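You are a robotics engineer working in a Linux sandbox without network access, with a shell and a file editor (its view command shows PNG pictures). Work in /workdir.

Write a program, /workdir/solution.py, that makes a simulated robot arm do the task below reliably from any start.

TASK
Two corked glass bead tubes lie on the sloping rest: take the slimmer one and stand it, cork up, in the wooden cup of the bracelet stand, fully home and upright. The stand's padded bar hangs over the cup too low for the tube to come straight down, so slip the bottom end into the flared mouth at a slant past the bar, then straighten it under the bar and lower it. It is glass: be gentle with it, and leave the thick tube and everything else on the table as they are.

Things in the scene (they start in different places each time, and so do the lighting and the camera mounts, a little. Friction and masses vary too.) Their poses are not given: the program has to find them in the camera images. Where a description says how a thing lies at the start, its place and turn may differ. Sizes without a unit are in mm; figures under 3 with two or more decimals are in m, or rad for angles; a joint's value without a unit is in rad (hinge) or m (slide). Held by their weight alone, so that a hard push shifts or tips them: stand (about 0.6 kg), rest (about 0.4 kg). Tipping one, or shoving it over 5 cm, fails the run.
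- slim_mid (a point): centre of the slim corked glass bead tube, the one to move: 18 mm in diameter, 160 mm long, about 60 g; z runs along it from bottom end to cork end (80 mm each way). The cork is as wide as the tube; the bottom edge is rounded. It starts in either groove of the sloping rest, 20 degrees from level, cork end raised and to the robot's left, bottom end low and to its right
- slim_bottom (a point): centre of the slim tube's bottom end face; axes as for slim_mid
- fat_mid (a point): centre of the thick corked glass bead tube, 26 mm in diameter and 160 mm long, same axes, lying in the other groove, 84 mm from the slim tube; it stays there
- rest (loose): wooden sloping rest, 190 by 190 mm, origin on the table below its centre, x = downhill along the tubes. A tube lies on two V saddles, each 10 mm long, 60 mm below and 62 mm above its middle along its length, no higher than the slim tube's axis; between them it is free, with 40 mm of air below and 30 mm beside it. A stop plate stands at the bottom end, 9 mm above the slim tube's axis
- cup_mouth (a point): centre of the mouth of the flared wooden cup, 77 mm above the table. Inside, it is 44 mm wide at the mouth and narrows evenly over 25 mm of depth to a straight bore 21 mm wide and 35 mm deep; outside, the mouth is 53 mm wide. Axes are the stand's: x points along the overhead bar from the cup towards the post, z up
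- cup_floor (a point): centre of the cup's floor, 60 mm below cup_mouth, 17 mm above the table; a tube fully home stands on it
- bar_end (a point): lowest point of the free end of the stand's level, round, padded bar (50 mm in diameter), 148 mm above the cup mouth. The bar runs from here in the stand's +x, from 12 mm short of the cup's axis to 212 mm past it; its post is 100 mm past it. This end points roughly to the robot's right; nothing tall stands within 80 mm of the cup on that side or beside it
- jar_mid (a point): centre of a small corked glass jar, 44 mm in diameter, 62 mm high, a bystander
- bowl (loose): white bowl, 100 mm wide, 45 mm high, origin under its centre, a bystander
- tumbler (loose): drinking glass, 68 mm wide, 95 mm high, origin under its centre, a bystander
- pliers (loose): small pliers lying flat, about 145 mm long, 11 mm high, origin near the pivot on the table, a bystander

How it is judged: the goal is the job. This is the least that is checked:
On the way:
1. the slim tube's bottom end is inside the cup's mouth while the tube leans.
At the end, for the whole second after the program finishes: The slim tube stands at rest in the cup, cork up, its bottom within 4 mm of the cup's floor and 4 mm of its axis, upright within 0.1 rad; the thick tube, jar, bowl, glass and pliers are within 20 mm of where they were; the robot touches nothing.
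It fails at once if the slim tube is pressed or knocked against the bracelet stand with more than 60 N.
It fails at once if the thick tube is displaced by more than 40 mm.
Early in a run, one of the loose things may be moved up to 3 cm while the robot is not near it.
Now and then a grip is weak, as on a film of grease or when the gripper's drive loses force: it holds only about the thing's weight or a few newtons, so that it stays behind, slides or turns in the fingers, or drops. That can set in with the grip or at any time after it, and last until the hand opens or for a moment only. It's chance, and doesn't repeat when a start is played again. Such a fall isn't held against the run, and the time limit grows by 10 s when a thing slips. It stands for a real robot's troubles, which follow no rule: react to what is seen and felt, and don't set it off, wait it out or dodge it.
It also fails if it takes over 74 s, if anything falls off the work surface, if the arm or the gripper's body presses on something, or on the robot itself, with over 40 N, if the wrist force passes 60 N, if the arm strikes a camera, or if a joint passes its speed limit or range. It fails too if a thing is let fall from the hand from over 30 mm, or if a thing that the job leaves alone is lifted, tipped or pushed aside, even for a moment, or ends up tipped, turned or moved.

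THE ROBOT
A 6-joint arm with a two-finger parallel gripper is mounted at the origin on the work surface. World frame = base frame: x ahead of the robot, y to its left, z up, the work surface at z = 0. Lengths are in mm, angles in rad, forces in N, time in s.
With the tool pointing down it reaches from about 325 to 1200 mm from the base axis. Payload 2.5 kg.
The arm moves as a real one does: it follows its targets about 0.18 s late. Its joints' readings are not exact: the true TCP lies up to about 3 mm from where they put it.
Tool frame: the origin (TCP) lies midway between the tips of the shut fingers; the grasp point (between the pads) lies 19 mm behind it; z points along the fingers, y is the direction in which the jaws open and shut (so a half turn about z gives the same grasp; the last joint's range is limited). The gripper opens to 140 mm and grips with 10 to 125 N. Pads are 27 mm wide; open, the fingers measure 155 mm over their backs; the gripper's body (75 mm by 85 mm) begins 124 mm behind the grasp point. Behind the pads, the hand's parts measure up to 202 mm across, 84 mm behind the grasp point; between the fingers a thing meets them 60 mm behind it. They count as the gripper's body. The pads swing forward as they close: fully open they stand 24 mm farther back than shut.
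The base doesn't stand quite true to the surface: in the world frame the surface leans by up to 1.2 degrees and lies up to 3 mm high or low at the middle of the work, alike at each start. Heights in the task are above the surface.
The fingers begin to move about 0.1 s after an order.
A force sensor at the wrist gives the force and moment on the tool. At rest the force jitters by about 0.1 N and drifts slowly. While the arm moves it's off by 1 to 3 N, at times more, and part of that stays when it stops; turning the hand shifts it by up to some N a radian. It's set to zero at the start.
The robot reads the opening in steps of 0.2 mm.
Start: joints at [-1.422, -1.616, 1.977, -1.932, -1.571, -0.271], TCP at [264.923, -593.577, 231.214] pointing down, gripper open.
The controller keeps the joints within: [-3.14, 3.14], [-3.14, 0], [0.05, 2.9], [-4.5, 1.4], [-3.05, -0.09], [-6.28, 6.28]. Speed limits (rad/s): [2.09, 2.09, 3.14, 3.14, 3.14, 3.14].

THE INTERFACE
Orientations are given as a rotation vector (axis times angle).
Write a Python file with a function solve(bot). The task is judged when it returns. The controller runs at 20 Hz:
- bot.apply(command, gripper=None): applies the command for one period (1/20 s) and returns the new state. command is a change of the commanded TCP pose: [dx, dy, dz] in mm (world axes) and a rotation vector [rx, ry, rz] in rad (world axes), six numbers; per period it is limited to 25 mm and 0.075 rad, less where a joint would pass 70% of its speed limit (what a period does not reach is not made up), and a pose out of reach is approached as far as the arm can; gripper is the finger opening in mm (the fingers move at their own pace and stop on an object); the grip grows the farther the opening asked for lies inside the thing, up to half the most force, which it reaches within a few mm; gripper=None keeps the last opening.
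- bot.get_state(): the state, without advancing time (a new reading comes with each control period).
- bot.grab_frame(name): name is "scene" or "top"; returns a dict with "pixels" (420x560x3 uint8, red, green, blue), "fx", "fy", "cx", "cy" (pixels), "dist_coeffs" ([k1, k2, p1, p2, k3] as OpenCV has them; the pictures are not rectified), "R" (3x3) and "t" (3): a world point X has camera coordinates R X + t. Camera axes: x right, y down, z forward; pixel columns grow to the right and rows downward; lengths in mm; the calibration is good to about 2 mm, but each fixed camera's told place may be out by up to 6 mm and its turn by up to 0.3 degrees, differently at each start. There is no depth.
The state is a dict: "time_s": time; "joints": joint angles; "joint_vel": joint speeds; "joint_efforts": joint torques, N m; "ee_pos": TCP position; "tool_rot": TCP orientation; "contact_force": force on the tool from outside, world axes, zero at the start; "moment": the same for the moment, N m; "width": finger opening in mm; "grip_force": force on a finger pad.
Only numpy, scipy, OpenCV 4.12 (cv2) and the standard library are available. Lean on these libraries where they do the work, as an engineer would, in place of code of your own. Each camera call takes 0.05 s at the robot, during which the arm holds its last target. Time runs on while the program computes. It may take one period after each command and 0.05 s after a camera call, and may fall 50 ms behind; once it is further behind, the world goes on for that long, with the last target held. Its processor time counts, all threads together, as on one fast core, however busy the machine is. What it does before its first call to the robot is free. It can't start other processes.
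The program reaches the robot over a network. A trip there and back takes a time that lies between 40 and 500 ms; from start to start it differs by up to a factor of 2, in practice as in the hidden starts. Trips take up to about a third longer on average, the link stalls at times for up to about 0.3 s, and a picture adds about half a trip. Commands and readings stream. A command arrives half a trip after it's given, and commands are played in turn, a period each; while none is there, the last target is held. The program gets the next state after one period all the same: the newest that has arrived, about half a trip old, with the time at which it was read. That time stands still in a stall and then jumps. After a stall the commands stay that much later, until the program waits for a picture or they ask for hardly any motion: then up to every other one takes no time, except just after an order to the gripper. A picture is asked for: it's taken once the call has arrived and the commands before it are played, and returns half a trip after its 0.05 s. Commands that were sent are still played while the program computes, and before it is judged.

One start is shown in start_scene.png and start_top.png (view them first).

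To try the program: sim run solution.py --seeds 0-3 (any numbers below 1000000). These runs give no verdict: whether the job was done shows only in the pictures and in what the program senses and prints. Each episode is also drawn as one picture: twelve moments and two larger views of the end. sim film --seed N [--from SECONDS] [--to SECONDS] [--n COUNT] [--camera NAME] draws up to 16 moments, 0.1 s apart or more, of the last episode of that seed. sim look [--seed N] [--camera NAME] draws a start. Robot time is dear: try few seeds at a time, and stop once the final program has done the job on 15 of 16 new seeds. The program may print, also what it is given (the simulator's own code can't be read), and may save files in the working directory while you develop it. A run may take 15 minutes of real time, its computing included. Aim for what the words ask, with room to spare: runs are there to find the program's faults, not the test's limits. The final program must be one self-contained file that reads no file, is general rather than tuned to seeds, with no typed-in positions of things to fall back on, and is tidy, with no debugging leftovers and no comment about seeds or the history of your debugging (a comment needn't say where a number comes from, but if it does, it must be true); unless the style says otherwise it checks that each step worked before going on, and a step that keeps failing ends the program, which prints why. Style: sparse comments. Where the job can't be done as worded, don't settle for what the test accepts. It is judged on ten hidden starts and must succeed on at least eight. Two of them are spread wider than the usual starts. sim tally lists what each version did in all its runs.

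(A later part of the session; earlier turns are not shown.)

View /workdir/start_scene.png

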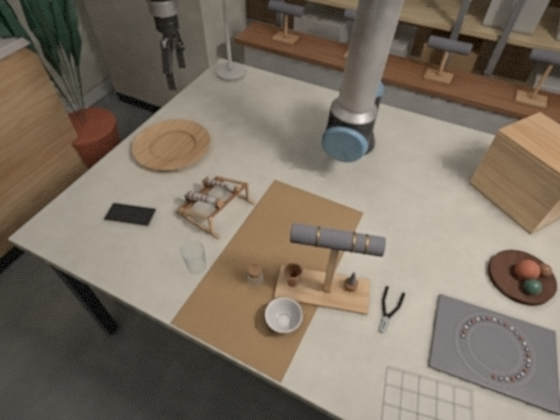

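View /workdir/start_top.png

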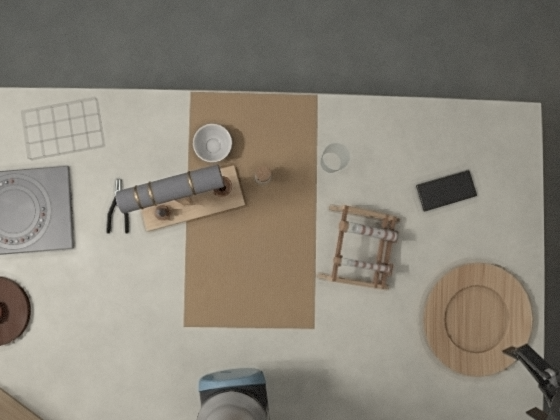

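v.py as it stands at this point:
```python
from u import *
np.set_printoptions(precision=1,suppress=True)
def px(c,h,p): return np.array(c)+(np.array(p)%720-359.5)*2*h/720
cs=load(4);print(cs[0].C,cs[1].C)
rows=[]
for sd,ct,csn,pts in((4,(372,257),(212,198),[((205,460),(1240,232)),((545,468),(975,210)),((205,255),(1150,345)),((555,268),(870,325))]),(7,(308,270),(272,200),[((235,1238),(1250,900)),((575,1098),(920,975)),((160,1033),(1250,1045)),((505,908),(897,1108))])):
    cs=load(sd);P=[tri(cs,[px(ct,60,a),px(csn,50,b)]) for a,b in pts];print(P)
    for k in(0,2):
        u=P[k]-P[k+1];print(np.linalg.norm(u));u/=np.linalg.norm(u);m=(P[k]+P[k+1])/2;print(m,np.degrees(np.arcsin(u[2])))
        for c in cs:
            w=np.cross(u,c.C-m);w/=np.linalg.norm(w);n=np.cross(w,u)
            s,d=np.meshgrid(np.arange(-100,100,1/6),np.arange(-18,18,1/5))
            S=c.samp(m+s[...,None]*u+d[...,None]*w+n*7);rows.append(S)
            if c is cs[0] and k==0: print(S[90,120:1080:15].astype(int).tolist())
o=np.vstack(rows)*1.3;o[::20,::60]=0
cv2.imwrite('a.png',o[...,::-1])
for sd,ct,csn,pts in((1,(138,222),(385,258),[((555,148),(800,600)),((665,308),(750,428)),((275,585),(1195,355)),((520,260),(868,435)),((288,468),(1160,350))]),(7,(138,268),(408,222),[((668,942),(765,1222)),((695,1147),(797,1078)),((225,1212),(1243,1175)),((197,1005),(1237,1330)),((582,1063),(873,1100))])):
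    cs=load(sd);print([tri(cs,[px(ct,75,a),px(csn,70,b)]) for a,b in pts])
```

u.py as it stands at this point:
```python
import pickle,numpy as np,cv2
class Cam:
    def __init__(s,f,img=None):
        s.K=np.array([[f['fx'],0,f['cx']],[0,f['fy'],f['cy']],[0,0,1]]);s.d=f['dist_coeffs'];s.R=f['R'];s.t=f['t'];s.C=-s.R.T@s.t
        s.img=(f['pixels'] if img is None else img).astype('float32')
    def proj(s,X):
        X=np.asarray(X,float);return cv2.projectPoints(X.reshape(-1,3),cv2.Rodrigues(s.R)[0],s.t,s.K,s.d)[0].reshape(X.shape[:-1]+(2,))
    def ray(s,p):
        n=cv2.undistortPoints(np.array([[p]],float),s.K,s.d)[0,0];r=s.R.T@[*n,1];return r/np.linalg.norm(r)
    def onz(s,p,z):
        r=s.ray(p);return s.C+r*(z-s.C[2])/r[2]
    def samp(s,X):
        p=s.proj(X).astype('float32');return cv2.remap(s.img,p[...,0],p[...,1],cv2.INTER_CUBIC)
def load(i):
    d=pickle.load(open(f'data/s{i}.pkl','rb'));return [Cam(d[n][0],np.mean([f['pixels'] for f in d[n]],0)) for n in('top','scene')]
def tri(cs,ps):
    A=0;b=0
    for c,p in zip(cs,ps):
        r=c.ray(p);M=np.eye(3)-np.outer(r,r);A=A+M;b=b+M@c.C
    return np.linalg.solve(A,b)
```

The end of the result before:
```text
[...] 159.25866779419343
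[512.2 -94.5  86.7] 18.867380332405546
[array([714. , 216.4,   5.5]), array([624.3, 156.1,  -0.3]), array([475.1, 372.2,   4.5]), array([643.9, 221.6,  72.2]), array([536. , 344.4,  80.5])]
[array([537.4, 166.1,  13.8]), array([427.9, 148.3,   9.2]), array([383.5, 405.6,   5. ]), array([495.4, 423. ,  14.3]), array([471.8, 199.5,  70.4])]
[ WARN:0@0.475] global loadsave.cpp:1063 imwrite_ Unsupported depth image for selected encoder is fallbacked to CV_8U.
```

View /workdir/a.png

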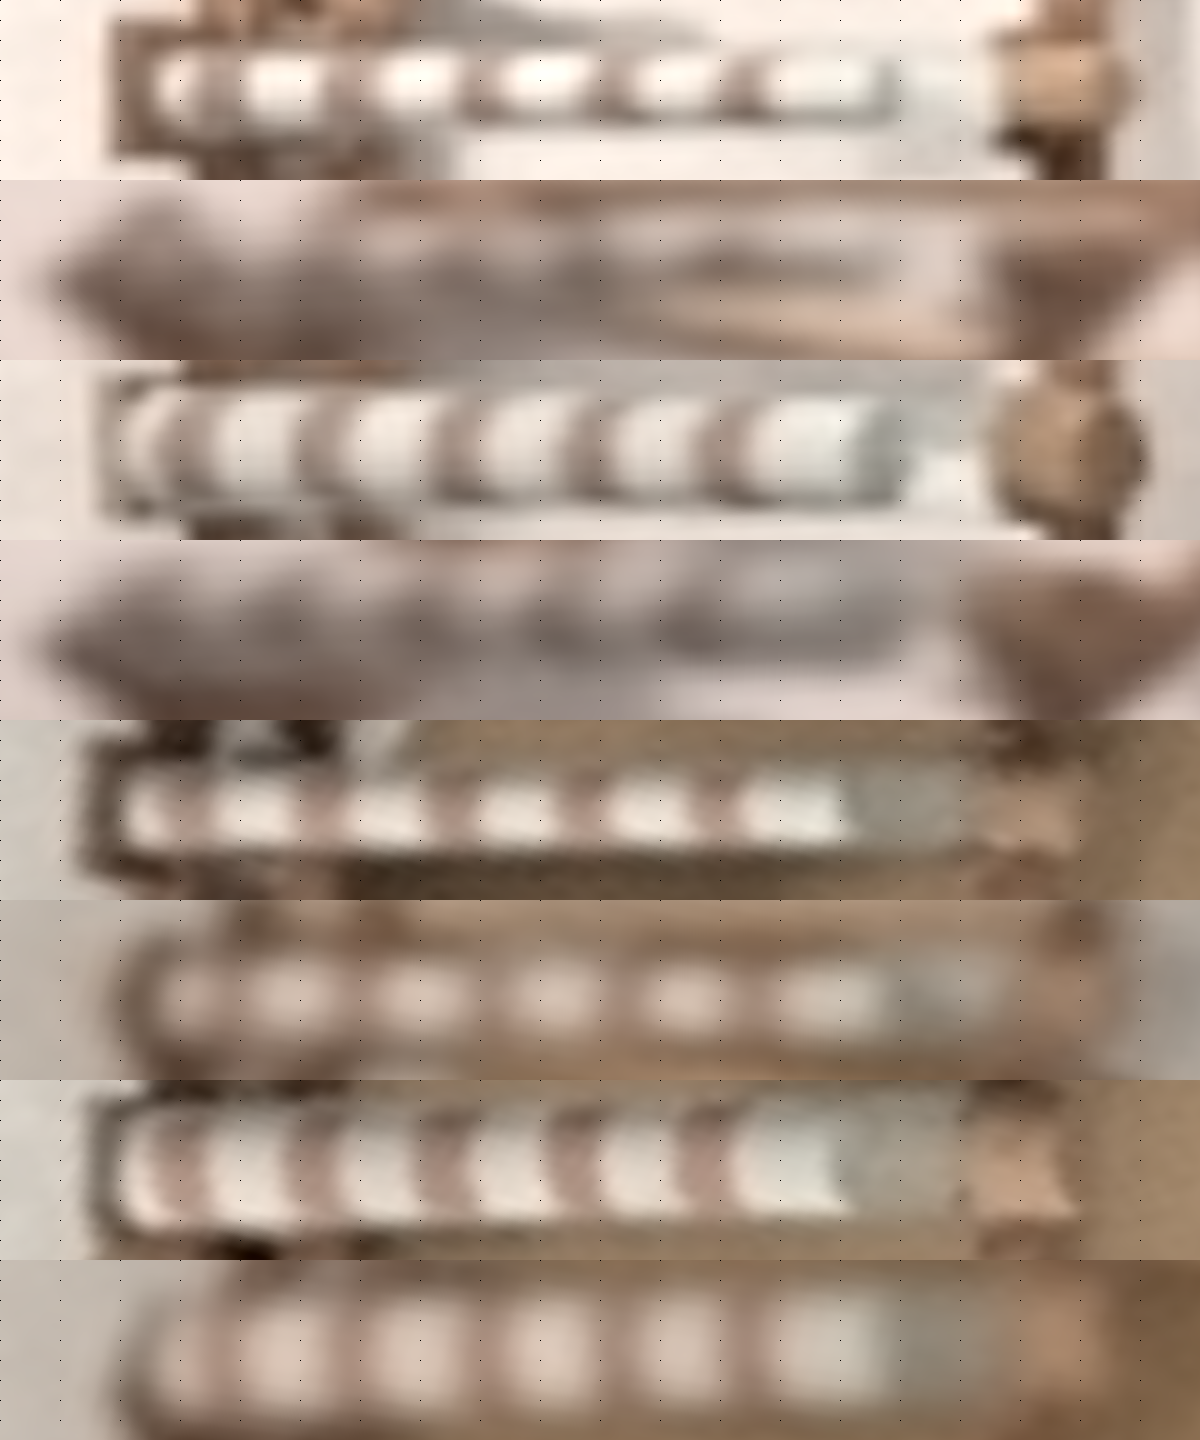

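```bash
cd /workdir; cat > cap2.py <<'E'
import numpy as np, pickle
from scipy.spatial.transform import Rotation as Ro
def solve(bot):
    s=bot.get_state();P=[s['ee_pos'].copy(),Ro.from_rotvec(s['tool_rot'])];out=[];log=[]
    def snap():
        out.append((bot.get_state(),bot.grab_frame('top'),bot.grab_frame('scene')))
    def go(p,pitch,yaw,g,T):
        a=np.radians(pitch);z=np.array([0,np.cos(a),-np.sin(a)]);y=np.array([-1.,0,0])
        R=Ro.from_euler('z',yaw,degrees=True)*Ro.from_matrix(np.c_[np.cross(y,z),y,z])
        d=np.r_[p-P[0],(R*P[1].inv()).as_rotvec()];u=np.linspace(0,1,int(T*20)+1);u=u*u*(3-2*u)
        for k in np.diff(u): log.append(bot.apply(d*k,g))
        for k in range(16):
            s=bot.apply(np.zeros(6));log.append(s)
        print([round(float(np.linalg.norm(q['ee_pos']-p)),1) for q in log[-16:]])
        P[:]=np.array(p,float),R
        print(s['time_s'],(s['ee_pos']-p).round(2),s['joints'].round(2),s['contact_force'].round(2),s['moment'].round(3),s['width'],s['grip_force']);snap()
    snap()
    go([480,-400,180],60,0,0,1.6)
    print([q['width'] for q in log])
    go([480,-300,180],45,90,0,2.2)
    go([464,-265,130],110,0,48,2.5)
    go([560,20,220],22,28,18,2.5)
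    pickle.dump((out,log),open('data/g4.pkl','wb'))
E
sim run cap2.py --seeds 4
cat > v.py <<'E'
from u import *
from scipy.spatial.transform import Rotation as Ro
out,log=pickle.load(open('data/g4.pkl','rb'))
rows=[]
for s,*fs in out[1:]:
    r=[]
    for f in fs:
        c=Cam(f);R=Ro.from_rotvec(s['tool_rot']);p=c.proj(s['ee_pos']+R.apply([0,0,-50]))
        o=np.clip(cv2.resize(cv2.getRectSubPix(c.img,(80,80),tuple(p)),(480,480),interpolation=cv2.INTER_LANCZOS4)*1.3,0,255).astype('uint8').copy()
        for x in(-13.5,13.5):
          for y in(-1,1):
            for z in (0,-65):
              q=(c.proj(s['ee_pos']+R.apply([x,y*(7.5+s['width']/2),z]))-p)*6+239.5;cv2.circle(o,tuple(q.round().astype(int).tolist()),2,(255,0,0),-1)
        r.append(o)
    rows.append(np.vstack(r))
cv2.imwrite('a.png',np.hstack(rows)[...,::-1])
for q in log[::4]:print(round(q['time_s'],2),q['contact_force'].round(1),q['moment'].round(2))
E
python3 v.py
```

View /workdir/a.png

```text
seed 4: ran (15.55 s)
  peaks (forces smoothed over 0.04 s; joint_speed as a share of its limit): {'wrist_N': 1.46, 'joint_speed': 0.27}
  printed:
    [28.8, 21.2, 14.8, 9.0, 5.5, 3.2, 1.8, 1.0, 0.6, 0.4, 0.2, 0.1, 0.1, 0.0, 0.0, 0.0]
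    2.7833 [-0.01 -0.01  0.  ] [-1.11 -1.4   1.82 -1.52 -1.35  0.4 ] [-0.11  0.23 -0.01] [-1.183 -0.004 -0.014] 0.0 0.0
    [139.986, 139.986, 139.986, 139.986, 134.13400000000001, 121.81400000000001, 113.498, 96.86600000000001, 84.392, 73.92, 63.44800000000001, 48.972, 34.342, 26.026, 11.395999999999999, 3.08, 0.0, 0.0, 0.0, 0.0, 0.0, 0.0, 0.0, 0.0, 0.0, 0.0, 0.0, 0.0, 0.0, 0.0, 0.0, 0.0, 0.0, 0.0, 0.0, 0.0, 0.0, 0.0, 0.0, 0.0, 0.0, 0.0, 0.0, 0.0, 0.0, 0.0, 0.0, 0.0]
    [9.2, 7.3, 5.6, 4.3, 2.8, 1.8, 1.0, 0.6, 0.3, 0.1, 0.1, 0.0, 0.0, 0.0, 0.0, 0.0]
    6.2417 [ 0. -0.  0.] [-0.61 -1.29  1.76 -1.35 -1.99 -0.46] [ 1.05 -0.28 -0.33] [-0.018 -1.706  0.009] 0.0 0.0
    [1.7, 1.3, 0.8, 0.4, 0.1, 0.0, 0.0, 0.0, 0.0, 0.0, 0.0, 0.0, 0.0, 0.0, 0.0, 0.0]
    10.0 [-0. -0.  0.] [-0.66 -1.77  2.41 -2.43 -1.84  0.88] [0.05 0.18 0.2 ] [ 0.817 -0.005  0.005] 48.048 0.0
    [9.4, 6.5, 4.2, 2.6, 1.7, 1.0, 0.5, 0.3, 0.2, 0.1, 0.1, 0.0, 0.0, 0.0, 0.0, 0.0]
    13.7417 [-0. -0. -0.] [-0.59 -1.22  1.76 -0.97 -1.12  0.2 ] [ 0.37 -0.16 -0.25] [-1.956 -1.023 -0.037] 18.018 0.0
seed 4 drawn, picture: /workdir/pics/film_9_4.png
1 run
0.43 [-0.  0.  0.] [ 0.   -0.01 -0.  ]
0.63 [-0.3 -0.2 -0.2] [-0.02  0.05  0.  ]
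0.83 [-0.1 -0.1  0.1] [-0.09  0.08 -0.  ]
1.03 [-0.1  0.2  0.2] [-0.2   0.04 -0.  ]
1.23 [ 0.2 -0.2  0. ] [-0.37 -0.02 -0.  ]
1.43 [ 3.   0.2 -1. ] [-0.5  -0.31 -0.08]
1.62 [-0.4 -1.   0.2] [-0.75 -0.02 -0.  ]
1.82 [ 0.9  0.1 -0.4] [-0.92 -0.08 -0.03]
2.02 [0.  0.4 0.2] [-1.06 -0.08 -0.05]
2.23 [ 0.5  0.7 -0.6] [-1.14 -0.08 -0.05]
2.42 [-0.   0.2  0. ] [-1.17 -0.01 -0.03]
2.63 [-0.   0.3 -0.1] [-1.2  -0.   -0.02]
3.29 [-0.2  0.3  0. ] [-1.18  0.02 -0.02]
3.49 [-0.2  0.3 -0.1] [-1.19  0.03 -0.01]
3.69 [-0.4 -0.1 -0.1] [-1.2  -0.01  0.  ]
3.88 [-0.9 -0.1 -0.8] [-1.24 -0.15  0.  ]
3.97 [-0.3 -0.9 -0.7] [-1.24 -0.21 -0.  ]
4.28 [ 0.5 -0.1 -1.1] [-1.19 -0.53 -0.03]
4.48 [-0.2 -0.4 -0.8] [-1.22 -0.65  0.02]
4.69 [ 1. -1.  0.] [-1.08 -0.97 -0.  ]
4.89 [1.4 0.3 0.3] [-0.89 -1.24 -0.02]
5.08 [ 1.3  1.5 -0.1] [-0.66 -1.44 -0.02]
5.29 [1.  0.2 0.2] [-0.42 -1.59 -0.03]
5.49 [ 1.5 -0.1 -0.8] [-0.19 -1.67 -0.04]
5.69 [ 1.5 -0.1  0. ] [-0.03 -1.7  -0.04]
5.88 [ 0.8 -0.1 -0.2] [-0.   -1.71 -0.02]
6.09 [ 1.2 -0.2 -0.2] [-0.01 -1.71  0.01]
6.74 [ 1.  -0.3 -0.1] [-0.02 -1.69  0.01]
6.92 [ 1.3 -0.2 -0.2] [-0.01 -1.71  0.01]
7.15 [ 1.4 -0.7 -0.4] [-0.03 -1.69  0.  ]
7.35 [ 1.5 -0.5 -0.1] [-0.06 -1.63  0.  ]
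7.53 [ 1.3 -0.1  0.1] [-0.09 -1.5   0.02]
7.73 [ 0.9 -0.7  0.5] [-0.12 -1.31  0.  ]
7.95 [0.5 1.  0. ] [-0.11 -1.12  0.  ]
8.14 [ 0.4 -1.2  0.7] [-0.05 -0.9   0.01]
8.32 [0.5 0.4 0.2] [ 0.05 -0.67 -0.  ]
8.55 [-0.9 -0.  -0.2] [ 0.24 -0.41  0.  ]
8.75 [-0.   0.4 -0.4] [ 0.42 -0.24  0.  ]
8.93 [0.6 1.  0.3] [ 0.59 -0.13 -0.01]
9.14 [ 0.3 -0.   0.9] [ 0.75 -0.03 -0.01]
9.34 [-0.   0.6  0.3] [ 0.83  0.   -0.  ]
9.54 [-0.1  0.4  0.4] [ 0.82 -0.    0.  ]
9.74 [0.1 0.2 0.3] [ 0.81 -0.01  0.01]
9.95 [0.2 0.1 0.1] [ 0.82 -0.01  0.01]
10.59 [0.  0.2 0.2] [ 0.82 -0.01  0.01]
10.79 [-0.1  0.  -0.5] [ 0.8   0.02 -0.  ]
10.99 [ 0.2  1.2 -0.4] [ 0.69 -0.01  0.  ]
11.19 [-0.3 -0.3 -0.4] [ 0.49 -0.04 -0.  ]
11.38 [-1.6  1.3 -0.2] [ 0.23 -0.1  -0.01]
11.57 [-0.5  0.  -0.6] [-0.1  -0.18 -0.01]
11.78 [ 0.5 -0.3  0. ] [-0.52 -0.3  -0.  ]
11.99 [ 0.9 -0.7  1. ] [-0.91 -0.44 -0.  ]
12.19 [0.2 0.2 0.6] [-1.25 -0.59 -0.01]
12.39 [ 0.2 -1.2  0.5] [-1.52 -0.73 -0.03]
12.57 [ 0.1 -0.3 -0.3] [-1.71 -0.84 -0.04]
12.78 [ 0.8 -0.3 -0.2] [-1.86 -0.94 -0.06]
12.99 [ 1.  -0.2 -0.5] [-1.95 -1.02 -0.08]
13.18 [ 0.8 -0.  -0.6] [-1.96 -1.04 -0.07]
13.39 [ 0.3  0.  -0.2] [-1.96 -1.02 -0.04]
13.59 [ 0.2 -0.  -0.2] [-1.96 -1.01 -0.04]
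```

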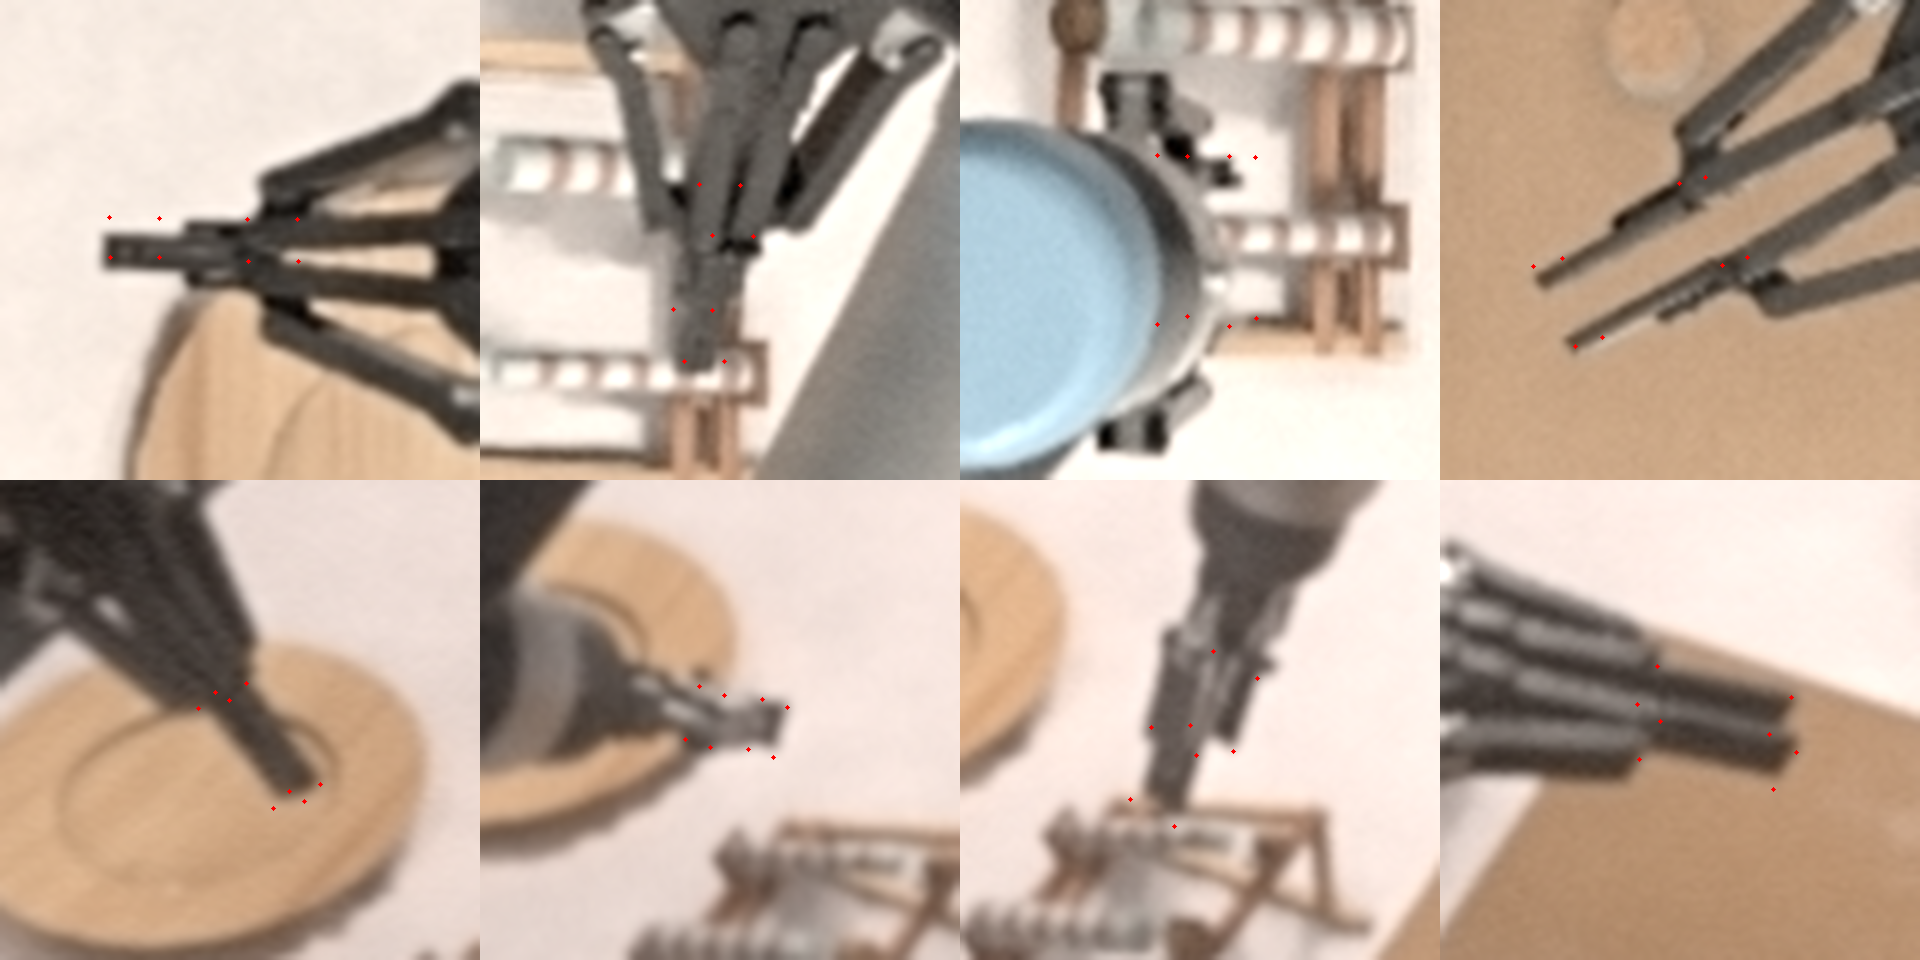

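```bash
cd /workdir; cat > vis.py <<'E'
"""Stand the slim bead tube in the cup of the bracelet stand. Units: mm, rad, N, s."""
from collections import namedtuple

import cv2
import numpy as np
from scipy.optimize import least_squares, minimize
from scipy.spatial.transform import Rotation

cv2.setNumThreads(1)

EX, EY, EZ = np.eye(3)
TUBE_LEN, TUBE_R, BEAD_R = 160.0, 9.0, 7.0
BAND_PITCH = 22.0
BANDS = 12.0 + BAND_PITCH * np.arange(5)  # pink bead bands, from the bottom end
REST_SLOPE, REST_HEIGHT = np.radians(20), 78.0
MOUTH_Z, FLOOR_Z, MOUTH_R = 77.0, 17.0, 26.5
BAR_X, BAR_Z, BAR_R = (-12.0, 212.0), 250.0, 25.0
BASE_X, BASE_Y, BASE_Z = (-42.0, 218.0), 55.0, 12.0
TIP_HALF_WIDTH, TIP_THICKNESS = 11.0, 6.5

Tube = namedtuple("Tube", "bottom axis")
Pose = namedtuple("Pose", "pos rot")


class Failure(Exception):
    pass


def unit(v):
    return v / np.linalg.norm(v, axis=-1, keepdims=True)


def direction(yaw, slope=0.0):
    return np.array([np.cos(yaw) * np.cos(slope), np.sin(yaw) * np.cos(slope), np.sin(slope)])


def heading(v):
    return np.arctan2(v[1], v[0])


def along(tube, s):
    return tube.bottom + np.multiply.outer(s, tube.axis)


def climb(score, start, step):
    simplex = np.vstack([start, start + np.diag(step)])
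    r = minimize(lambda x: -score(x), start, method="Nelder-Mead",
                 options=dict(initial_simplex=simplex, xatol=0.1, fatol=1e-3, maxfev=70 * len(step)))
    return r.x, -r.fun


def peaks(score, count, radius):
    score = score.copy()
    for _ in range(count):
        _, value, _, at = cv2.minMaxLoc(score)
        yield value, at
        cv2.circle(score, at, radius, -1.0, -1)


class View:
    """A picture with its camera; shift is the pixel correction to the told calibration."""

    def __init__(self, frame, shift):
        self.rgb = frame["pixels"].astype(np.float32)
        self.log = np.log(self.rgb + 10)
        self.focal = np.array([frame["fx"], frame["fy"]])
        self.centre = np.array([frame["cx"], frame["cy"]])
        self.dist = np.asarray(frame["dist_coeffs"], float)
        self.R, self.t = np.asarray(frame["R"]), np.asarray(frame["t"])
        self.eye = -self.R.T @ self.t
        self.shift = shift

    def project(self, points):
        # cv2.projectPoints always builds its Jacobian, which is too slow inside the fits.
        c = points @ self.R.T + self.t
        n = c[..., :2] / c[..., 2:]
        k1, k2, p1, p2, k3 = self.dist
        r2 = (n * n).sum(-1, keepdims=True)
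        p = np.array([p2, p1])
        n = n * (1 + r2 * (k1 + r2 * (k2 + r2 * k3)) + 2 * (n @ p)[..., None]) + r2 * p
        return n * self.focal + self.centre + self.shift

    def at_height(self, pixel, z):
        n = (np.asarray(pixel, float) - self.shift - self.centre) / self.focal
        ray = self.R.T @ np.append(cv2.undistortPoints(n[None, None], np.eye(3), self.dist), 1)
        return self.eye + ray * (z - self.eye[2]) / ray[2]

    def sample(self, pixels):
        return cv2.remap(self.log, pixels.astype(np.float32), None, cv2.INTER_CUBIC,
                         borderMode=cv2.BORDER_REPLICATE)


# ---- Fingertips as a calibration target ----

def finger_corners(hand, width, side, length, grow=0.0):
    box = [(x * (TIP_HALF_WIDTH + grow), side * (width / 2 + y), z) for x in (-1, 1)
           for y in (0, TIP_THICKNESS + grow) for z in (grow, -length)]
    return hand.pos + hand.rot.apply(box)


def coverage(outlines, size, fine=8):
    mask = np.zeros((size * fine, size * fine), np.uint8)
    for pixels in outlines:
        cv2.fillConvexPoly(mask, cv2.convexHull(np.int32(np.round((pixels + 0.5) * fine - 0.5))), 255)
    return cv2.resize(mask, (size, size), interpolation=cv2.INTER_AREA) / np.float32(255)


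def finger_offset(view, empty, hand, width, tube=None):
    """Pixels from where the fingertips should appear to where they do; None if unclear."""
    size = 56
    corner = np.round(view.project(hand.pos)) - size // 2
    seen, back = (cv2.getRectSubPix(v.rgb, (size, size), tuple(corner + (size - 1) / 2)) for v in (view, empty))

    def fingers(length, grow=0.0):
        return coverage([view.project(finger_corners(hand, width, s, length, grow)) - corner for s in (-1, 1)], size)

    shape = cv2.GaussianBlur(fingers(70), (0, 0), 0.7)
    window = cv2.dilate(fingers(22), np.ones((7, 7))) > 0.5
    if tube is not None:
        across = TUBE_R * unit(np.cross(tube.axis, view.eye - tube.bottom))
        ends = along(tube, [0, TUBE_LEN])
        window &= coverage([view.project(np.vstack([ends + across, ends - across])) - corner], size) < 0.5
    pixels = np.float32(np.argwhere(window)[None, :, ::-1])
    alpha = shape[window][:, None]

    def misfit(d, relative=False):
        at = pixels + np.float32(d)
        s, b = (cv2.remap(i, at, None, cv2.INTER_CUBIC, borderMode=cv2.BORDER_REPLICATE)[0] for i in (seen, back))
        basis = np.c_[((1 - alpha) * b).ravel(), np.repeat(alpha, 3)]
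        gain = np.clip(np.linalg.solve(basis.T @ basis, basis.T @ s.ravel()), [0.6, 10], [1.3, 110])
        error = np.abs(basis @ gain - s.ravel()).mean()
        return error / np.abs(s - b).mean() if relative else error

    reach = range(-6, 7) if tube is None else range(-2, 3)
    start = min(((u, v) for u in reach for v in reach), key=misfit)
    d, _ = climb(lambda d: -misfit(d), np.array(start, float), [0.5, 0.5])
    print('  finger', d.round(2), round(misfit(d, True), 2)) #DBG
    return d if misfit(d, True) < 0.45 else None


# ---- Tubes ----

def band_contrast(view, tube, offsets):
    """Log contrast of each pink band (rows) to the white beside it, at offsets across the tube."""
    across = unit(np.cross(tube.axis, view.eye - tube.bottom))
    facing = np.cross(across, tube.axis)
    skin = np.outer(offsets, across) + np.outer(np.sqrt(np.maximum(BEAD_R ** 2 - offsets ** 2, 0)), facing)
    s = np.maximum(BANDS[:, None] + [-11, -7.5, -2, 2, 7.5, 11], 5).ravel()
    points = along(tube, s)[:, None] + skin
    colour = view.sample(view.project(points))
    value = (colour @ np.float32([-1, 2, 0])).reshape(len(BANDS), 3, 2, -1).mean(2)
    below, band, above = value.transpose(1, 0, 2)
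    return (below + above) / 2 - band - 0.35 * np.abs(below - above)


def tube_score(view, tube, visible=1.0):
    contrast = band_contrast(view, tube, np.linspace(-6.5, 6.5, 7))
    return np.mean(visible * np.tanh(contrast / 0.5))


def bead_width(view, tube):
    offsets = np.arange(-20, 20.1, 0.5)
    profile = np.median(band_contrast(view, tube, offsets)[1:], axis=0)
    return 0.5 * np.count_nonzero(profile > 0.5 * profile.max())


def banded_places(view, count=6):
    """Pixel of the middle band and pixel step between bands for the most tube-like places."""
    value = cv2.GaussianBlur(view.log @ np.float32([-1, 2, 0]), (0, 0), 0.9)
    redness = cv2.GaussianBlur(view.log @ np.float32([1, -1, 0]), (0, 0), 1.2)
    seeds = (value < cv2.blur(value, (3, 3))) & (redness > cv2.erode(redness, np.ones((9, 9))) + 0.03)
    seeds &= cv2.morphologyEx(value, cv2.MORPH_BLACKHAT, np.ones((7, 7))) > 0.03
    pixels = np.float32(np.argwhere(seeds)[:32000, ::-1])
    best, steps = np.zeros(len(pixels), np.float32), np.zeros((len(pixels), 2))
    pitch = BAND_PITCH * view.focal[0] / (view.eye[2] - REST_HEIGHT)
    ticks = np.float32(np.arange(-2, 3, 0.5))[:, None, None]
    for angle in np.radians(np.arange(0, 360, 5)):
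        for scale in (0.77, 0.84, 0.91, 0.98):
            step = np.float32(scale * pitch * direction(angle)[:2])
            row = cv2.remap(value, pixels + ticks * step, None, cv2.INTER_NEAREST)
            swing = np.diff(row, axis=0)
            swing[1::2] *= -1
            score = swing.min(0) + np.minimum(swing, 0.3).mean(0)
            steps[score > best] = step
            best = np.maximum(best, score)
    for _ in range(count):
        i = best.argmax()
        if best[i] < 0.15:
            return
        yield pixels[i], steps[i]
        best[np.linalg.norm(pixels - pixels[i], axis=1) < 13] = 0


def fit_lying_tube(views, guess, height_sd=5.0, slope_sd=0.02):
    mid, yaw, slope = along(guess, BANDS[2]), heading(guess.axis), np.arcsin(guess.axis[2])
    sight = unit(views[0].eye - mid)

    def tube(x):
        axis = direction(yaw + x[3] / 50, slope + x[4] / 50)
        return Tube(mid + [x[0], x[1], 0] + x[2] * sight - BANDS[2] * axis, axis)

    def score(x):
        prior = (x[2] / height_sd) ** 2 + (x[4] / 50 / slope_sd) ** 2
        return sum(tube_score(v, tube(x)) for v in views) - 0.005 * prior

    start = max((np.array([0, 0, h, 0, 0]) for h in np.linspace(-2, 2, 9) * height_sd), key=score)
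    x, value = climb(score, start, [1.5, 1.5, 2, 1.5, 0.7])
    return tube(x), value


def guess_tube(top, pixel, step, height, slope):
    rise = np.sin(slope)
    low, high = (top.at_height(pixel + k * step, height + (BANDS[2 + k] - TUBE_LEN / 2) * rise) for k in (-2, 2))
    axis = direction(heading(high - low), slope)
    return Tube((low + high) / 2 - BANDS[2] * axis, axis)


# ---- Stand ----

def stand_edges(eye):
    """Points, tangents and weights of the stand's edges as seen from eye, in the stand's frame."""
    edges = []

    def add(points, weight):
        edges.append(np.c_[points, unit(np.gradient(points, axis=0)), np.full(len(points), weight)])

    def line(a, b, weight=1.0):
        add(np.linspace(a, b, int(np.linalg.norm(b - a) / 8) + 3)[1:-1], weight)

    def arc(centre, u, v, span, weight):
        a = np.linspace(0, span, int(span * 4), endpoint=False)[:, None] + 0.12
        add(centre + np.cos(a) * u + np.sin(a) * v, weight)

    corners = np.array([(BASE_X[i], s * BASE_Y, 0) for i, s in ((0, -1), (1, -1), (1, 1), (0, 1))])
    for a, b in zip(corners, np.roll(corners, -1, axis=0)):
        side_seen = np.cross(b - a, EZ) @ (eye - a) > 0
        for z in (0, BASE_Z) if side_seen else (BASE_Z,):
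            line(a + z * EZ, b + z * EZ, 0.4 if side_seen else 1.0)
    ends = [np.array([x, 0, BAR_Z]) for x in BAR_X]
    across = BAR_R * unit(np.cross(EX, eye - ends[0]))
    for end, sign in zip(ends, (-1, 1)):
        line(ends[0] + sign * across, ends[1] + sign * across)
        face_seen = sign * (eye - end)[0] > 0
        arc(end, across, np.cross(across, EX) * (-1 if face_seen else 1), np.pi, 1.5)
    arc(MOUTH_Z * EZ, MOUTH_R * EX, MOUTH_R * EY, 2 * np.pi, 1.5)

    edges = np.vstack(edges)
    points = edges[:, :3]
    behind = points + (eye - points) * (BAR_Z - points[:, 2:]) / (eye[2] - points[:, 2:])
    hidden = ((points[:, 2] <= MOUTH_Z) & (np.abs(behind[:, 1]) < BAR_R + 5)
              & (behind[:, 0] > BAR_X[0] - 9) & (behind[:, 0] < BAR_X[1] + 9))
    edges = edges[~hidden]
    return edges[:, :3], edges[:, 3:6], edges[:, 6]


def edge_scorer(view, guess):
    points, tangents, weights = stand_edges(guess.rot.inv().apply(view.eye - guess.pos))
    here, ahead = (view.project(guess.pos + guess.rot.apply(p)) for p in (points, points + tangents))
    normal = unit(ahead - here)[:, ::-1] * [1, -1]
    sides = np.array([normal, -normal])

    def score(pose, gap):
        a, b = view.sample(view.project(pose.pos + pose.rot.apply(points)) + gap * sides)
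        step = np.linalg.norm(a - b, axis=1)
        return weights @ (step / (step + 0.5)) / weights.sum()

    return score


def fit_stand(views, guess, gaps=(2.0, 0.8)):
    """Pose of the stand (origin on the table under the cup) and the worse view's edge score."""
    yaw = heading(guess.rot.apply(EX))

    def pose(x):
        rot = Rotation.from_euler("zxy", [yaw + x[3] / 100, x[4] / 150, x[5] / 150])
        pivot = np.array([90.0, 0, 130])
        return Pose(guess.pos + guess.rot.apply(pivot) + x[:3] - rot.apply(pivot), rot)

    def score(x):
        p = pose(x)
        return sum(s(p, gap) for s in scorers) - 0.0005 * (x[4] ** 2 + x[5] ** 2)

    x = np.zeros(6)
    for gap in gaps:
        scorers = [edge_scorer(v, pose(x)) for v in views]
        x, _ = climb(score, x, gap * np.array([1.5, 1.5, 1.5, 1.5, 1, 1]))
    return pose(x), min(s(pose(x), gap) for s in scorers)


def stand_guesses(top, count=3):
    """Correlate the outlines of bar and base with the top picture, rectified at their heights."""
    cell, n = 4.0, 260
    middle = top.at_height(top.centre, 0.0)[:2]
    ticks = (np.arange(n) - n // 2) * cell
    grid = np.dstack(np.meshgrid(ticks, ticks)) + middle
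    layers = [(cv2.GaussianBlur(top.sample(top.project(np.dstack([grid, np.full((n, n), z)]))), (0, 0), 0.7), xs, y)
              for z, xs, y in ((BAR_Z, BAR_X, BAR_R), (BASE_Z, BASE_X, BASE_Y))]
    found = []
    for degrees in range(20, 170, 4):
        turn = cv2.getRotationMatrix2D((n // 2, n // 2), degrees, 1)
        total = np.zeros((n, n), np.float32)
        for image, xs, y in layers:
            image = cv2.warpAffine(image, turn, (n, n), borderMode=cv2.BORDER_REPLICATE)
            gx, gy = (np.minimum(cv2.transform(np.abs(cv2.Sobel(image, -1, *d)), np.ones((1, 3))), 2.0)
                      for d in ((1, 0), (0, 1)))
            sides = cv2.blur(gy - 0.5 * gx, (int((xs[1] - xs[0]) / cell) | 1, 1))
            ends = cv2.blur(gx - 0.5 * gy, (1, int(2 * y / cell) | 1))
            for strength, at in ((sides, (y, np.mean(xs))), (sides, (-y, np.mean(xs))),
                                 (0.6 * ends, (0, xs[0])), (0.6 * ends, (0, xs[1]))):
                total += np.roll(strength, [-round(c / cell) for c in at], (0, 1))
        _, value, _, at = cv2.minMaxLoc(total)
        rot = Rotation.from_euler("z", degrees, degrees=True)
        found.append((value, Pose(np.append(middle, 0) + rot.apply([ticks[at[0]], ticks[at[1]], 0]), rot)))
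    found.sort(key=lambda f: -f[0])
    for _ in range(count):
        if found:
            pose = found[0][1]
            print('  standguess', round(found[0][0], 1), pose.pos.round()) #DBG
            yield pose
            found = [f for f in found if np.linalg.norm(f[1].pos - pose.pos) > 30]
E
cat > t1.py <<'E'
from vis import *
import pickle,time
np.set_printoptions(precision=1,suppress=True)
out,log=pickle.load(open('data/g4.pkl','rb'))
E=[View(f,np.zeros(2)) for f in out[0][1:]]
for s,*fs in out[1:]:
    for f,e in zip(fs,E):
        t=time.time();finger_offset(View(f,np.zeros(2)),e,Pose(s['ee_pos'],Rotation.from_rotvec(s['tool_rot'])),s['width'])
print(time.time()-t)
ims=[]
for i in range(8):
    d=pickle.load(open(f'data/s{i}.pkl','rb'));V=[View(d[n][0],np.zeros(2)) for n in('top','scene')]
    t=time.time();pl=list(banded_places(V[0]));print(i,'t',time.time()-t)
    for p,st in pl:
        if st[0]>0: st=-st
        t=time.time();tb,v=fit_lying_tube(V,guess_tube(V[0],p,st,REST_HEIGHT,REST_SLOPE))
        print(p,st,along(tb,80),np.degrees([heading(tb.axis),np.arcsin(tb.axis[2])]),[round(float(tube_score(v,tb)),2) for v in V],bead_width(V[0],tb),round(time.time()-t,2))
    t=time.time();G=list(stand_guesses(V[0],2));print(time.time()-t)
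    for g in G[::-1]:
        t=time.time();P,v=fit_stand(V,g);print(P.pos,P.rot.as_euler('zxy',True),round(v,3),round(time.time()-t,2))
    for v in V:
        c=v.project(P.pos+P.rot.apply([90,0,130]));o=np.clip(cv2.resize(cv2.getRectSubPix(v.rgb,(150,112),tuple(c)),None,fx=3.2,fy=3.2,interpolation=cv2.INTER_CUBIC)*1.3,0,255).astype('uint8')
        for q in v.project(P.pos+P.rot.apply(stand_edges(P.rot.inv().apply(v.eye-P.pos))[0])): cv2.circle(o,tuple(np.round((q-c+[75,56])*3.2-.5).astype(int).tolist()),1,(0,255,0),-1)
        ims.append(o)
cv2.imwrite('a.png',np.vstack([np.hstack(ims[i:i+4]) for i in range(0,16,4)])[...,::-1])
E
OMP_NUM_THREADS=1 python3 t1.py
```

View /workdir/a.png

```text
  finger [-3.1  2.4] 0.27
  finger [ 0.4 -1.2] 0.13
  finger [-1.1  2.8] 0.41
  finger [ 0.9 -0.5] 0.29
  finger [21.4 -0.5] 1.89
  finger [ 1.1 -1.2] 0.28
  finger [-1.6  1.6] 0.4
  finger [ 0.5 -1.1] 0.2
0.011126041412353516
0 t 0.08925795555114746
[319. 238.] [-6.7  4.7] [ 537.1 -135.6   67.5] [128.7  19.2] [0.73, 0.01] 21.5 0.03
[297. 211.] [-6.7  4.7] [602.5 -83.6  62.2] [127.6  19.5] [0.67, -0.01] 13.5 0.04
[ 11. 240.] [-7.6 -0.7] [547.5 635.8  79.2] [92.9 19.6] [0.09, -0.04] 6.5 0.03
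[528. 339.] [-8.3 -3. ] [ 301.2 -653.9   79.8] [69.3 22.4] [-0.14, -0.03] 1.0 0.03
[267. 227.] [-5.1 -7.3] [598.8 -15.   83.4] [31.  19.4] [0.09, 0.02] 6.0 0.02
[ 27. 240.] [-7.7  4.4] [534.6 591.   72.9] [136.4  20.5] [0.14, 0.0] 10.0 0.03
  standguess 7.1 [533. 217.   0.]
  standguess 5.4 [ 392. -127.    0.]
0.08815908432006836
[ 390.4 -124.    -1.4] [89.6  0.9  0.8] 0.13 0.04
[530.7 208.5  15.5] [123.4  -0.1  -0.7] 0.333 0.04
1 t 0.0805511474609375
[406. 264.] [-7.5  0. ] [ 473.8 -331.    80.2] [84.6 20.5] [0.51, -0.13] 12.0 0.03
[391. 263.] [-8.1 -0.7] [ 480.1 -297.6   63.3] [82.1 18.7] [0.28, -0.04] 9.5 0.05
[401. 231.] [-7.3 -1.3] [ 559.9 -325.5   72.5] [78.8 19.8] [0.33, 0.0] 13.5 0.03
[534. 335.] [-5.  -7.1] [ 297.4 -665.6   75.3] [45.7 21.5] [-0.14, -0.02] 2.5 0.03
[ 34. 243.] [-6.8  3.2] [521.8 591.   79.5] [132.4  19.8] [0.05, -0.02] 5.0 0.04
[  8. 294.] [-5.2 -6.2] [432.3 661.4  75.2] [20.7 19.4] [-0.04, -0.09] 5.5 0.03
  standguess 6.1 [ 388. -120.    0.]
  standguess 6.0 [638. 222.   0.]
0.07913041114807129
[642.8 225.8  -3.5] [124.3   0.1  -0.9] 0.352 0.03
[ 387.3 -116.7    0.7] [90.3  0.8 -0.5] 0.103 0.03
2 t 0.08347463607788086
[319. 209.] [-7.8 -2.1] [ 629.7 -134.8   83.4] [78.8 21.1] [0.64, -0.24] 14.0 0.03
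[305. 241.] [-8.1 -3. ] [542.9 -98.2  81.6] [80.1 18.5] [0.28, 0.19] 12.5 0.04
[320. 246.] [-6.6 -1.8] [ 536.9 -137.9   71.6] [80.4 19.9] [0.3, 0.17] 10.5 0.04
[553. 366.] [-2.2  8.4] [ 212.4 -755.4   85. ] [154.8  19. ] [0.33, -0.08] 7.0 0.03
[325. 221.] [-7.5  4.3] [ 588.6 -149.5   89.9] [103.6  18.7] [0.16, -0.06] 15.0 0.05
[533. 349.] [-7.1 -5. ] [ 289.  -704.8   84.4] [58. 23.] [0.01, -0.1] 5.5 0.04
  standguess 8.6 [634. 159.   0.]
  standguess 5.2 [603. 162.   0.]
0.08209562301635742
[630.8 155.8   6.9] [95.  -0.3 -0.7] 0.33 0.05
[631.1 155.8   7.2] [95.  -0.3 -0.8] 0.329 0.03
3 t 0.08673429489135742
[402. 243.] [-7.4  0. ] [ 517.9 -316.4   74.9] [89.7 18.9] [0.61, 0.31] 15.0 0.04
[401. 210.] [-7.4  0. ] [ 603.4 -313.5   73.3] [89.9 19. ] [0.5, 0.12] 11.5 0.04
[ 30. 224.] [-7.2 -1.9] [545.8 632.2  76.1] [85.8 19.6] [0.11, 0.01] 5.5 0.03
[386. 243.] [-8.   0.7] [ 517.8 -273.4   87.8] [90.9 15.9] [0.36, 0.17] 17.0 0.04
[385. 208.] [-8.  -0.7] [ 602.7 -271.5   83.6] [91.4 16.7] [0.31, 0.07] 12.5 0.04
[368. 212.] [-0.8  8.6] [ 575.5 -262.2   67.7] [175.7  19.8] [0.14, -0.02] 5.5 0.03
  standguess 6.4 [542. 168.   0.]
  standguess 6.0 [ 392. -130.    0.]
0.07744526863098145
[ 397.5 -124.1   -7.2] [89.8  1.4 -1.5] 0.145 0.03
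[543.9 162.1  -3.4] [111.7  -0.5   0.4] 0.289 0.04
4 t 0.0926504135131836
[384. 274.] [-7.4  0. ] [ 465.4 -276.7   76.7] [87.9 20. ] [0.52, 0.09] 11.5 0.03
[386. 242.] [-8.1  0. ] [ 550.3 -281.1   85.1] [88.5 19.4] [0.59, 0.19] 21.0 0.04
[370. 240.] [-8.  -0.7] [ 549.4 -238.9   97.4] [91.5 16.9] [0.4, 0.11] 18.0 0.04
[368. 274.] [-8.  -0.7] [ 463.9 -234.9   88.6] [90.9 17.6] [0.35, 0.02] 10.0 0.02
[ 55. 228.] [-4.8  5.7] [542.9 533.6  85.3] [167.3  18.8] [0.13, -0.01] 8.5 0.03
[540. 353.] [-4.8 -5.7] [ 284.7 -679.3   73. ] [49.  17.9] [-0.07, -0.08] 1.5 0.04
  standguess 5.8 [681. 201.   0.]
  standguess 5.8 [ 382. -129.    0.]
0.08035993576049805
[ 386.6 -125.9  -10.2] [89.9  0.8 -0.7] 0.149 0.03
[682.1 199.9   2.8] [118.4   1.   -0.8] 0.378 0.03
5 t 0.08228421211242676
[343. 251.] [-8.1  0. ] [ 501.2 -190.2   78.2] [90.8 19.8] [0.53, 0.05] 19.5 0.03
[342. 219.] [-8.1 -0.7] [ 583.8 -188.6   80.8] [91.6 19.8] [0.44, 0.16] 13.0 0.03
[  6. 292.] [-4.1 -7. ] [431.4 638.7  83.8] [29.3 17.2] [0.09, 0.02] 7.0 0.03
[311. 214.] [-1.5  8.6] [ 573.  -139.3   63.6] [174.1  18.7] [0.05, -0.03] 2.5 0.03
[327. 250.] [-8.6 -1.5] [ 498.6 -148.5   82.5] [90.9 15.6] [0.38, 0.09] 22.5 0.05
[ 13. 237.] [-8.1 -0.7] [548.7 634.4  79.7] [85.3 19.7] [0.11, -0.01] 5.0 0.02
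  standguess 7.6 [608.  97.   0.]
  standguess 5.9 [ 387. -126.    0.]
0.07994580268859863
[ 395.9 -123.2   -2.9] [89.9  0.2 -1.6] 0.175 0.04
[613.9  95.5   1.6] [96.9  0.4 -0.8] 0.374 0.03
6 t 0.09085798263549805
[330. 230.] [-8.1 -0.7] [ 576.  -163.9   71.6] [86.4 19.9] [0.51, 0.2] 13.5 0.04
[328. 263.] [-8.1  0. ] [ 492.6 -159.8   75.4] [86.1 18.9] [0.57, 0.28] 22.5 0.02
[  5. 289.] [-3.4 -7.4] [433.4 642.8  76.6] [18.1 21.1] [0.13, -0.06] 3.0 0.04
[313. 227.] [-8.6 -1.5] [ 577.8 -121.2   84. ] [87.5 17.6] [0.32, 0.12] 14.5 0.03
[170. 279.] [-6.8  1.2] [448.4 237.3  72. ] [96.1 20.5] [0.09, -0.08] 5.0 0.03
[549. 369.] [-5.7 -4.8] [ 247.7 -729.6   76.5] [51.7 17.7] [0.1, -0.03] 5.5 0.03
  standguess 7.4 [436. 183.   0.]
  standguess 6.6 [ 394. -133.    0.]
0.07938933372497559
[ 393.7 -129.4  -15.5] [90.2  1.3 -0.4] 0.154 0.04
[441.8 176.2  -6.3] [105.1  -0.7  -0.5] 0.364 0.05
7 t 0.08642387390136719
[325. 281.] [-7.4  3.5] [ 433.4 -129.3   54.1] [113.   19.2] [0.57, -0.01] 13.5 0.05
[313. 248.] [-7.7  2.8] [514.2 -98.8  61.8] [111.1  18.6] [0.65, -0.23] 22.5 0.03
[337. 286.] [-3.7  8. ] [ 409.1 -173.    84.8] [161.   19.6] [0.18, 0.1] 6.0 0.03
[311. 232.] [-7.7  2.8] [ 532.9 -104.    87.2] [128.6  19.2] [0.23, 0.14] 19.5 0.04
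[309. 288.] [-8.   3.7] [417.5 -90.3  69.9] [112.5  19. ] [0.33, -0.19] 14.5 0.02
[ 10. 194.] [-2.6  7.1] [613.9 663.9  68.7] [-179.9   19.6] [0.06, -0.06] 7.5 0.03
  standguess 6.9 [473. 199.   0.]
  standguess 5.7 [ 383. -129.    0.]
0.08115935325622559
[ 393.1 -129.4   -2.9] [90.4  0.3 -1.3] 0.157 0.03
[471.2 201.9  -2.4] [99.4  0.5 -0.2] 0.327 0.03
```

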